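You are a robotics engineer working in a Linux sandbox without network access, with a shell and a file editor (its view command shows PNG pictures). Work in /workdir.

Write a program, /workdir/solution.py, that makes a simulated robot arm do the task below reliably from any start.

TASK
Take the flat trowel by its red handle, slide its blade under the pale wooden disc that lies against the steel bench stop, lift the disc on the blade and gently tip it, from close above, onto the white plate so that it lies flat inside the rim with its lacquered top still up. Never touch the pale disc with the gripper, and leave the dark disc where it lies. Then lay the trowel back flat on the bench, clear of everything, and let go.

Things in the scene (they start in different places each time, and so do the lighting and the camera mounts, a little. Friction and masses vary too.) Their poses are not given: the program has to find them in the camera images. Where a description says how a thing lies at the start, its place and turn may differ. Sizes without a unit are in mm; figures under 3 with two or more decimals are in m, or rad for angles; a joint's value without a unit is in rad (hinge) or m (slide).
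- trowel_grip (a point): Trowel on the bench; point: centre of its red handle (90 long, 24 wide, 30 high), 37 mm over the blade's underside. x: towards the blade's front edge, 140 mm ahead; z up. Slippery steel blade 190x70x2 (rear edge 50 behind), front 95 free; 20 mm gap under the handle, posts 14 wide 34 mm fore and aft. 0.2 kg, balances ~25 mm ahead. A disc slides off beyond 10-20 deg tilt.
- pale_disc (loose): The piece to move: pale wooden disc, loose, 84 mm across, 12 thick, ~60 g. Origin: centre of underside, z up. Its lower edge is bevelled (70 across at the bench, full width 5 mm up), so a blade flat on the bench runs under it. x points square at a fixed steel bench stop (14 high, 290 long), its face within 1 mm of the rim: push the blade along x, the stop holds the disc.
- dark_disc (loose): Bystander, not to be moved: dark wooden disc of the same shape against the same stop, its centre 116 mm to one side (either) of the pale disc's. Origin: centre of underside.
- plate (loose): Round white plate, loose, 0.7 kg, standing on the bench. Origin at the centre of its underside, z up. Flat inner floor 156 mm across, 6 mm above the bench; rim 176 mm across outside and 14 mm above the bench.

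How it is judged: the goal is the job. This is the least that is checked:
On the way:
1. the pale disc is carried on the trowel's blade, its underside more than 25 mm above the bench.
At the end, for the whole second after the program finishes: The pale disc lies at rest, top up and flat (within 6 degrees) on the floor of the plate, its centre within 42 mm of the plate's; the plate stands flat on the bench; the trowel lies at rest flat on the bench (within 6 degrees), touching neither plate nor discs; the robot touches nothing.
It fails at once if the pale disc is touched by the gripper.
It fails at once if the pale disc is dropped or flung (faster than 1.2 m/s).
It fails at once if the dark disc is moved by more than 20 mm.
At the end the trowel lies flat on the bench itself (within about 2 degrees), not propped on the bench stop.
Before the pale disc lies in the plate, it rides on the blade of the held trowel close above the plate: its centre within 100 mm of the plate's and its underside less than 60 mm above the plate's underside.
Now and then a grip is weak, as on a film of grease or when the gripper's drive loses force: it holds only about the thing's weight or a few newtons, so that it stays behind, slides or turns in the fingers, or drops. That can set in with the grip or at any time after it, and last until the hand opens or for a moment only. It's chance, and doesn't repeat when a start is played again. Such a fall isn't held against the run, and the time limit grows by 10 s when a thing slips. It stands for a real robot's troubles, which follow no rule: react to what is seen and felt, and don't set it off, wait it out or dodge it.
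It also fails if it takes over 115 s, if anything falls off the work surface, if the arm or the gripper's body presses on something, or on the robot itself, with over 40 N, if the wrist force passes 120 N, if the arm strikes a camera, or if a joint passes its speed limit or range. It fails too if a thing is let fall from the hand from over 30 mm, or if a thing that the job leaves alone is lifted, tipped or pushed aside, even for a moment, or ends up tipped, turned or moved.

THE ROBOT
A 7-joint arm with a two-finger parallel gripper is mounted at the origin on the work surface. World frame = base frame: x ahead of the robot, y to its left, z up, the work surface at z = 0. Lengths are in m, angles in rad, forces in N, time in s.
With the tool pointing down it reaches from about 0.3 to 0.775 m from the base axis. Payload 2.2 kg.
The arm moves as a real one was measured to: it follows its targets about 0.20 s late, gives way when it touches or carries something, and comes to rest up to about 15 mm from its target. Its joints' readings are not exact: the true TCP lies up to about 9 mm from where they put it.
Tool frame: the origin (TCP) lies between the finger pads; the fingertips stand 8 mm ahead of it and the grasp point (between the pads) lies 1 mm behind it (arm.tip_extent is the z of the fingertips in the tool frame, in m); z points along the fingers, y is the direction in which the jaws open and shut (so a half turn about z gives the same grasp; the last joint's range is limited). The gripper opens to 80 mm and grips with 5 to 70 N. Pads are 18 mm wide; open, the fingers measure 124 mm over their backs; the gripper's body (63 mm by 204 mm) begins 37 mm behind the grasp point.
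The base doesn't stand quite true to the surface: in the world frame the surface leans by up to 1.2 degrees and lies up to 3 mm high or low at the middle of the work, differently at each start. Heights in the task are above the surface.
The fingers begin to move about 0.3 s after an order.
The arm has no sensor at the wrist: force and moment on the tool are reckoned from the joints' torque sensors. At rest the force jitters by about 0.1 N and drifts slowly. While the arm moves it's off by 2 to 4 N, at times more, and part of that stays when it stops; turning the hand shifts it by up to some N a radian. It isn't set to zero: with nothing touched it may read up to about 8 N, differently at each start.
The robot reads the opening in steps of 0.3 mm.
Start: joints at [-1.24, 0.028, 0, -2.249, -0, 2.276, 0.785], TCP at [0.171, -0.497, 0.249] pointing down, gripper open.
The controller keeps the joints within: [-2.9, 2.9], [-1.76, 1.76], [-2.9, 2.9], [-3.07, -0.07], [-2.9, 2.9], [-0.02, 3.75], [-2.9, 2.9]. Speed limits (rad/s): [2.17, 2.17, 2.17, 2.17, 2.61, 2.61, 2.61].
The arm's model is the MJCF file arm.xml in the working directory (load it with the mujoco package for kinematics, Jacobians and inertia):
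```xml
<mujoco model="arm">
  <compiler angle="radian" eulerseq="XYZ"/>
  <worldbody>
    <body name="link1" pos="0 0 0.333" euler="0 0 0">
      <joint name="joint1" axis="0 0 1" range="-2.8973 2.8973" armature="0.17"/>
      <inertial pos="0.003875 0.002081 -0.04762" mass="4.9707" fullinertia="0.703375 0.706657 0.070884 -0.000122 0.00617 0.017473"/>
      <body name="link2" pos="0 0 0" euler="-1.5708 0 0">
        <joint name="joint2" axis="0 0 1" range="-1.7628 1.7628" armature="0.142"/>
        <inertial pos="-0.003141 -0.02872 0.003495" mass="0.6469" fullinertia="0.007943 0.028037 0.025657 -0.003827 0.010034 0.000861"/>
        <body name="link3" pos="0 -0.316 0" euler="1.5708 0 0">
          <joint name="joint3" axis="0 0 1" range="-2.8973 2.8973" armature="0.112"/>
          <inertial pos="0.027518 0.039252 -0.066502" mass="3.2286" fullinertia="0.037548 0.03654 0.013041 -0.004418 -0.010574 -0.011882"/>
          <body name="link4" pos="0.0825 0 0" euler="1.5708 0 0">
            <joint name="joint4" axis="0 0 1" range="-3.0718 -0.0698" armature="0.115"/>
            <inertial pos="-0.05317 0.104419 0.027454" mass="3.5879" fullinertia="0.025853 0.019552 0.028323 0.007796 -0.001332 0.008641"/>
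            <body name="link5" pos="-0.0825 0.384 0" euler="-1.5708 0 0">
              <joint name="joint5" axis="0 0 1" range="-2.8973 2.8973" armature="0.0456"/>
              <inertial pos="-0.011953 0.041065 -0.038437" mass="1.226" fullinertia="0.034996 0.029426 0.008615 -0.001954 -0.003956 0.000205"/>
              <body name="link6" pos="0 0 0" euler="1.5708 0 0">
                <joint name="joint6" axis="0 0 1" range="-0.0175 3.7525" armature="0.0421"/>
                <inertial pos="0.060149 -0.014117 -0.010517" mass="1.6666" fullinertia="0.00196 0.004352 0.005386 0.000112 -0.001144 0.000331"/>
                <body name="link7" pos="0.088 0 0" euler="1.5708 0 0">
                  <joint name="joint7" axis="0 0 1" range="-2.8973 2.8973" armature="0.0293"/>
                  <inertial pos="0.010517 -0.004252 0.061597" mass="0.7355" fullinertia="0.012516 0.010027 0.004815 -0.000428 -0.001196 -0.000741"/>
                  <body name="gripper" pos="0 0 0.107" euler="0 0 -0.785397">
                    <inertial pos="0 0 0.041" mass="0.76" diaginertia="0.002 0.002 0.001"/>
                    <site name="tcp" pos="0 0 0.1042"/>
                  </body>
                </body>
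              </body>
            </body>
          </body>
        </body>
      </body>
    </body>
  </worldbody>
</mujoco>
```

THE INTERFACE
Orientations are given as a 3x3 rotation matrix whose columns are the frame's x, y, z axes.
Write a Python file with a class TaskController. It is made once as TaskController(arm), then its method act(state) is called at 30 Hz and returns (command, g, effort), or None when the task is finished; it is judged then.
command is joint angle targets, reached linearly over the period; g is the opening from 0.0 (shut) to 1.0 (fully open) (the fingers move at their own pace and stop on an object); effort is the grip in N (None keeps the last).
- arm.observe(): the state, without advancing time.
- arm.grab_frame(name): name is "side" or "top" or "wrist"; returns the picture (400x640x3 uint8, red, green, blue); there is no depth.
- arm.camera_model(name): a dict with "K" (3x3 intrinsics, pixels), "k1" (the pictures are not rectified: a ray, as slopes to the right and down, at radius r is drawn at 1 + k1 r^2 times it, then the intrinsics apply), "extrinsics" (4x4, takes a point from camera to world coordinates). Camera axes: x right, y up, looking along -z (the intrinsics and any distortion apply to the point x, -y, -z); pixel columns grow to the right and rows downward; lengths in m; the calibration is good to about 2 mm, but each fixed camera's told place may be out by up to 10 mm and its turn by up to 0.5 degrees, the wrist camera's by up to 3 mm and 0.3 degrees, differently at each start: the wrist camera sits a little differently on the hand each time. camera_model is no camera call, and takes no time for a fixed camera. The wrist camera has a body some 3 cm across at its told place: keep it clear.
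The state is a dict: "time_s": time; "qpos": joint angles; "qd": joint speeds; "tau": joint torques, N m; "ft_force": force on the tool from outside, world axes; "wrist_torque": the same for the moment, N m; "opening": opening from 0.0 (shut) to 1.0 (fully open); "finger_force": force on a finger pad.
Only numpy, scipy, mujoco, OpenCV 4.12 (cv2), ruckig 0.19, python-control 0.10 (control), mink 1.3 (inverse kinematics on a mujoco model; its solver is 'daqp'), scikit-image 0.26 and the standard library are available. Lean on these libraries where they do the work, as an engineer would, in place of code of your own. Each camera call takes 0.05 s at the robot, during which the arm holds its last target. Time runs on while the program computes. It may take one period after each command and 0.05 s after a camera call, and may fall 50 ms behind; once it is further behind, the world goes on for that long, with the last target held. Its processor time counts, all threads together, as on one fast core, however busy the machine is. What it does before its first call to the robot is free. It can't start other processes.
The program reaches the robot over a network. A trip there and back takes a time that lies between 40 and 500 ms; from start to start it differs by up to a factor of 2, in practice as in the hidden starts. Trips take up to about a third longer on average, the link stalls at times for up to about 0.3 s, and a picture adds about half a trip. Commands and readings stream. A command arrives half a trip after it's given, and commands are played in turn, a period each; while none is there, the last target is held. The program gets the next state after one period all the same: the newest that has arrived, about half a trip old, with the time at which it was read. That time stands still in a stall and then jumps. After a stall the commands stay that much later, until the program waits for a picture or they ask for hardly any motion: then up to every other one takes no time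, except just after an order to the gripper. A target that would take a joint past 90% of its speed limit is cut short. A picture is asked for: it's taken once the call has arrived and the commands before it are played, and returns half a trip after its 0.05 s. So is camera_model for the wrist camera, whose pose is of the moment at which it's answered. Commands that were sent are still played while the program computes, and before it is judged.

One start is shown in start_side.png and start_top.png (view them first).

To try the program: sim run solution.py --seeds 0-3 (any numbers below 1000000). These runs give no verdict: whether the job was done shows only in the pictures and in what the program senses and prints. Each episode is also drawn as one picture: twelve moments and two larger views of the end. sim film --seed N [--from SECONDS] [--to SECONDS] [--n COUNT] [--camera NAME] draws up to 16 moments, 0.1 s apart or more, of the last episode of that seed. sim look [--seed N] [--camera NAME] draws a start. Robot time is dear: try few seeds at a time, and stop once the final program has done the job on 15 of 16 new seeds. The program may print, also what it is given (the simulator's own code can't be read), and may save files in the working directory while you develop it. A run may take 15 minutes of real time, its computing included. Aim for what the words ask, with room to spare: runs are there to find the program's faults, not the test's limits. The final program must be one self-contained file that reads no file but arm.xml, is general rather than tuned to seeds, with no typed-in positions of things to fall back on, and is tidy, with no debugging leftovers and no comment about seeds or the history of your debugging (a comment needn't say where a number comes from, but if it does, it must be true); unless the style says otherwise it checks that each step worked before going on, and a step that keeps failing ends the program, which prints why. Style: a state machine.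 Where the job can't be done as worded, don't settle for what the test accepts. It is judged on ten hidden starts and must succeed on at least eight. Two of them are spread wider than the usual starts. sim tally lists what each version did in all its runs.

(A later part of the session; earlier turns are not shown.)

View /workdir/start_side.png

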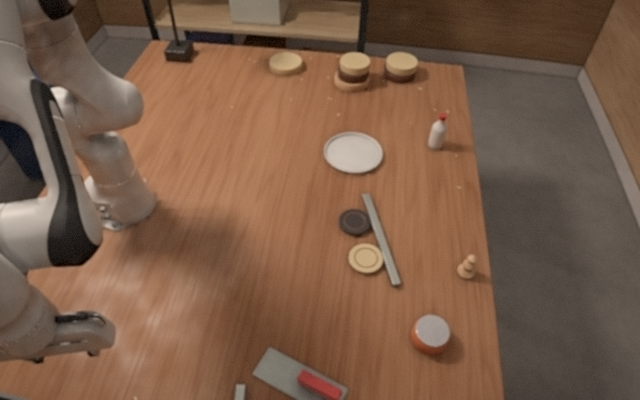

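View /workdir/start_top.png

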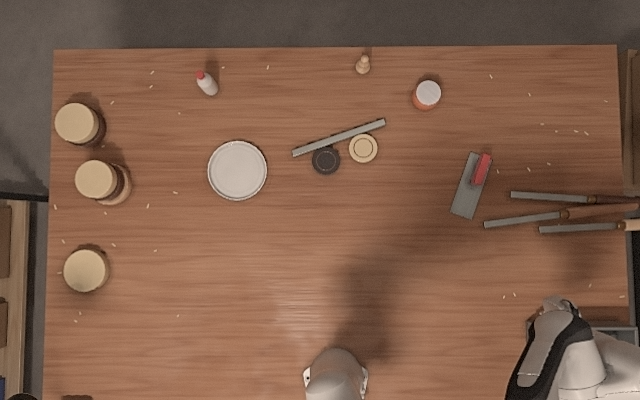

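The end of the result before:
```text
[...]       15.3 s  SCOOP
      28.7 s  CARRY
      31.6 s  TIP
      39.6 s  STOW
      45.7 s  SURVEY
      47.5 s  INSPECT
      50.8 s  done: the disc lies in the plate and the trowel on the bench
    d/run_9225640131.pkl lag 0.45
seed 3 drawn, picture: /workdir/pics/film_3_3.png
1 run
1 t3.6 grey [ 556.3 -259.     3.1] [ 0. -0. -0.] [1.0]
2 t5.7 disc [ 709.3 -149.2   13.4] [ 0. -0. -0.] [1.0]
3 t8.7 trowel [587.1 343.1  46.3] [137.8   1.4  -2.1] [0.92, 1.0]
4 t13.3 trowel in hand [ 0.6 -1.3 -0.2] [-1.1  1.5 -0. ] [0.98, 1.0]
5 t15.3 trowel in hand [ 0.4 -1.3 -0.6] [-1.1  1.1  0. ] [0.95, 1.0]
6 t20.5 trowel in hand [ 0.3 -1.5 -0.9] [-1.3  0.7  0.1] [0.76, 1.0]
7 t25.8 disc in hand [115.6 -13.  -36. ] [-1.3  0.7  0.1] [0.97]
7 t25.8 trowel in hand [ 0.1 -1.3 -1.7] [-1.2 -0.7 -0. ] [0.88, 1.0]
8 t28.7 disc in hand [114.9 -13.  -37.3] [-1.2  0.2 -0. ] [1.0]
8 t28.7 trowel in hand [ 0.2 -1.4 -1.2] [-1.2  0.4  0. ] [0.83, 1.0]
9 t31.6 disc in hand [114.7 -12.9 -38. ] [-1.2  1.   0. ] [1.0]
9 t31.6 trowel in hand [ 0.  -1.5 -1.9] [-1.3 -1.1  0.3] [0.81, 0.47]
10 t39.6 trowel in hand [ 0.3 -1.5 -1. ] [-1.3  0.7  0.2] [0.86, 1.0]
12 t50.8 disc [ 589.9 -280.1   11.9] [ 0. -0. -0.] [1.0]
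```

View /workdir/m.png

```bash
cd /workdir; sim film --seed 3 --from 32.3 --to 37.5 --n 16 --camera wrist
```

View /workdir/p.png

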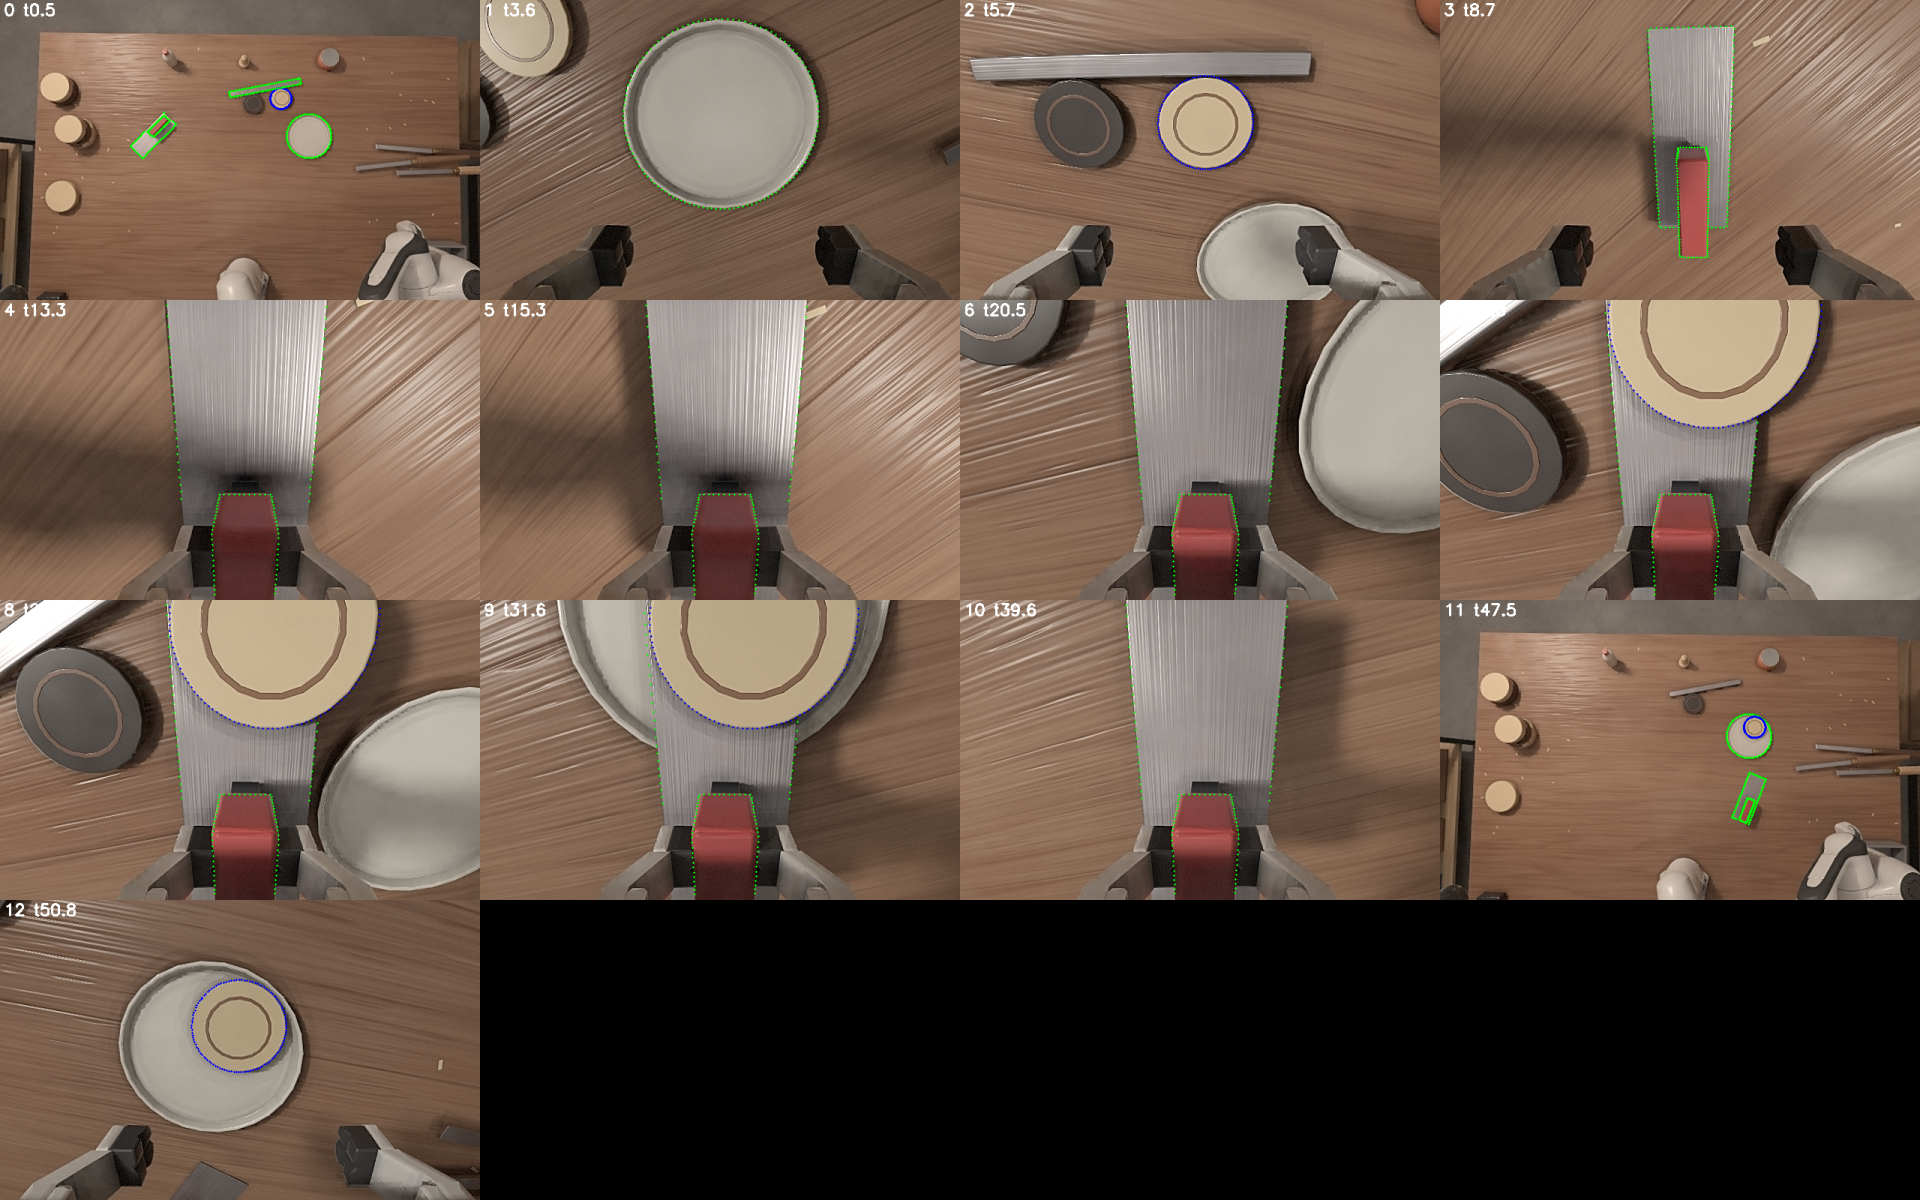

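```text
picture: /workdir/pics/part_2_3.png
```

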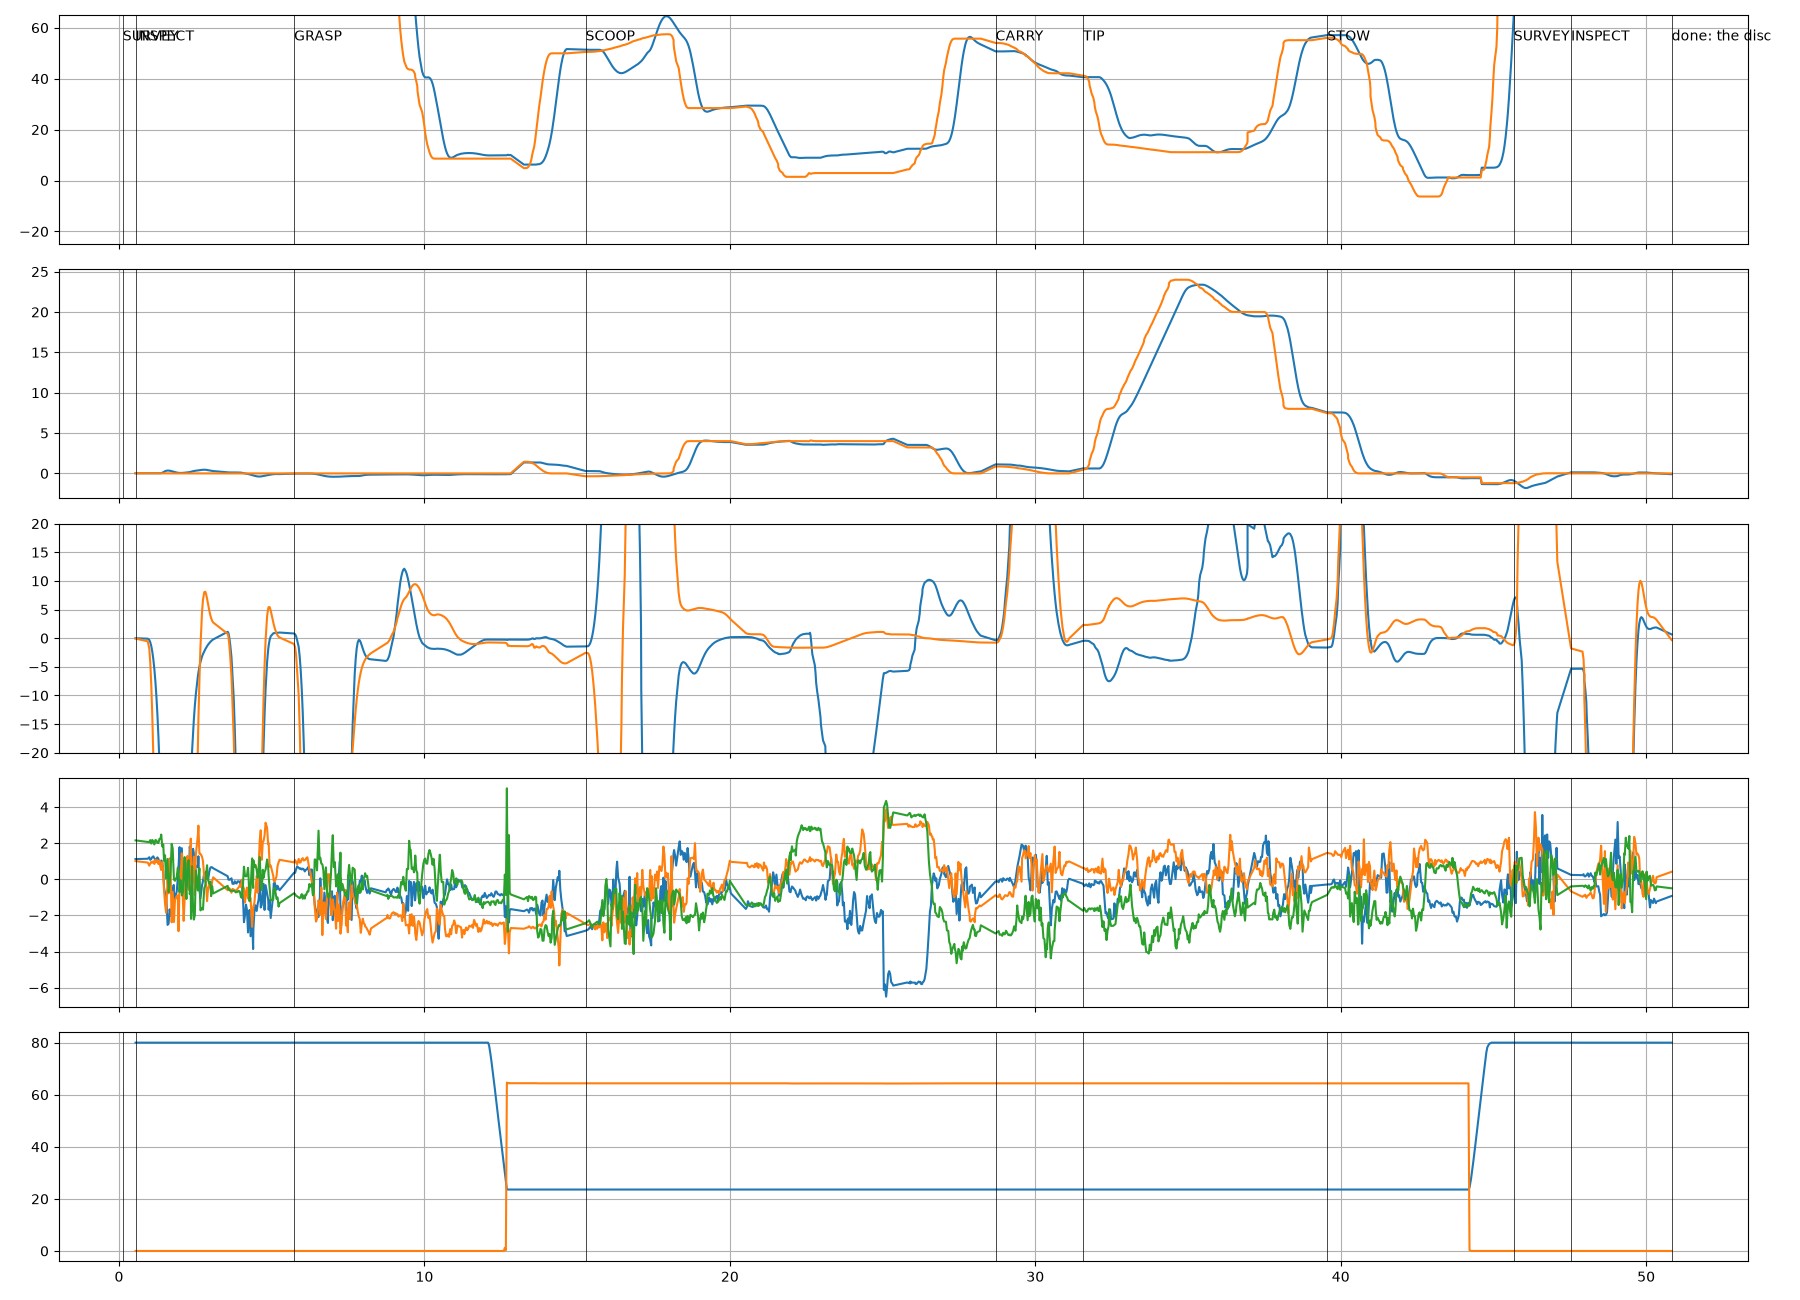

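View /workdir/pics/part_2_3.png

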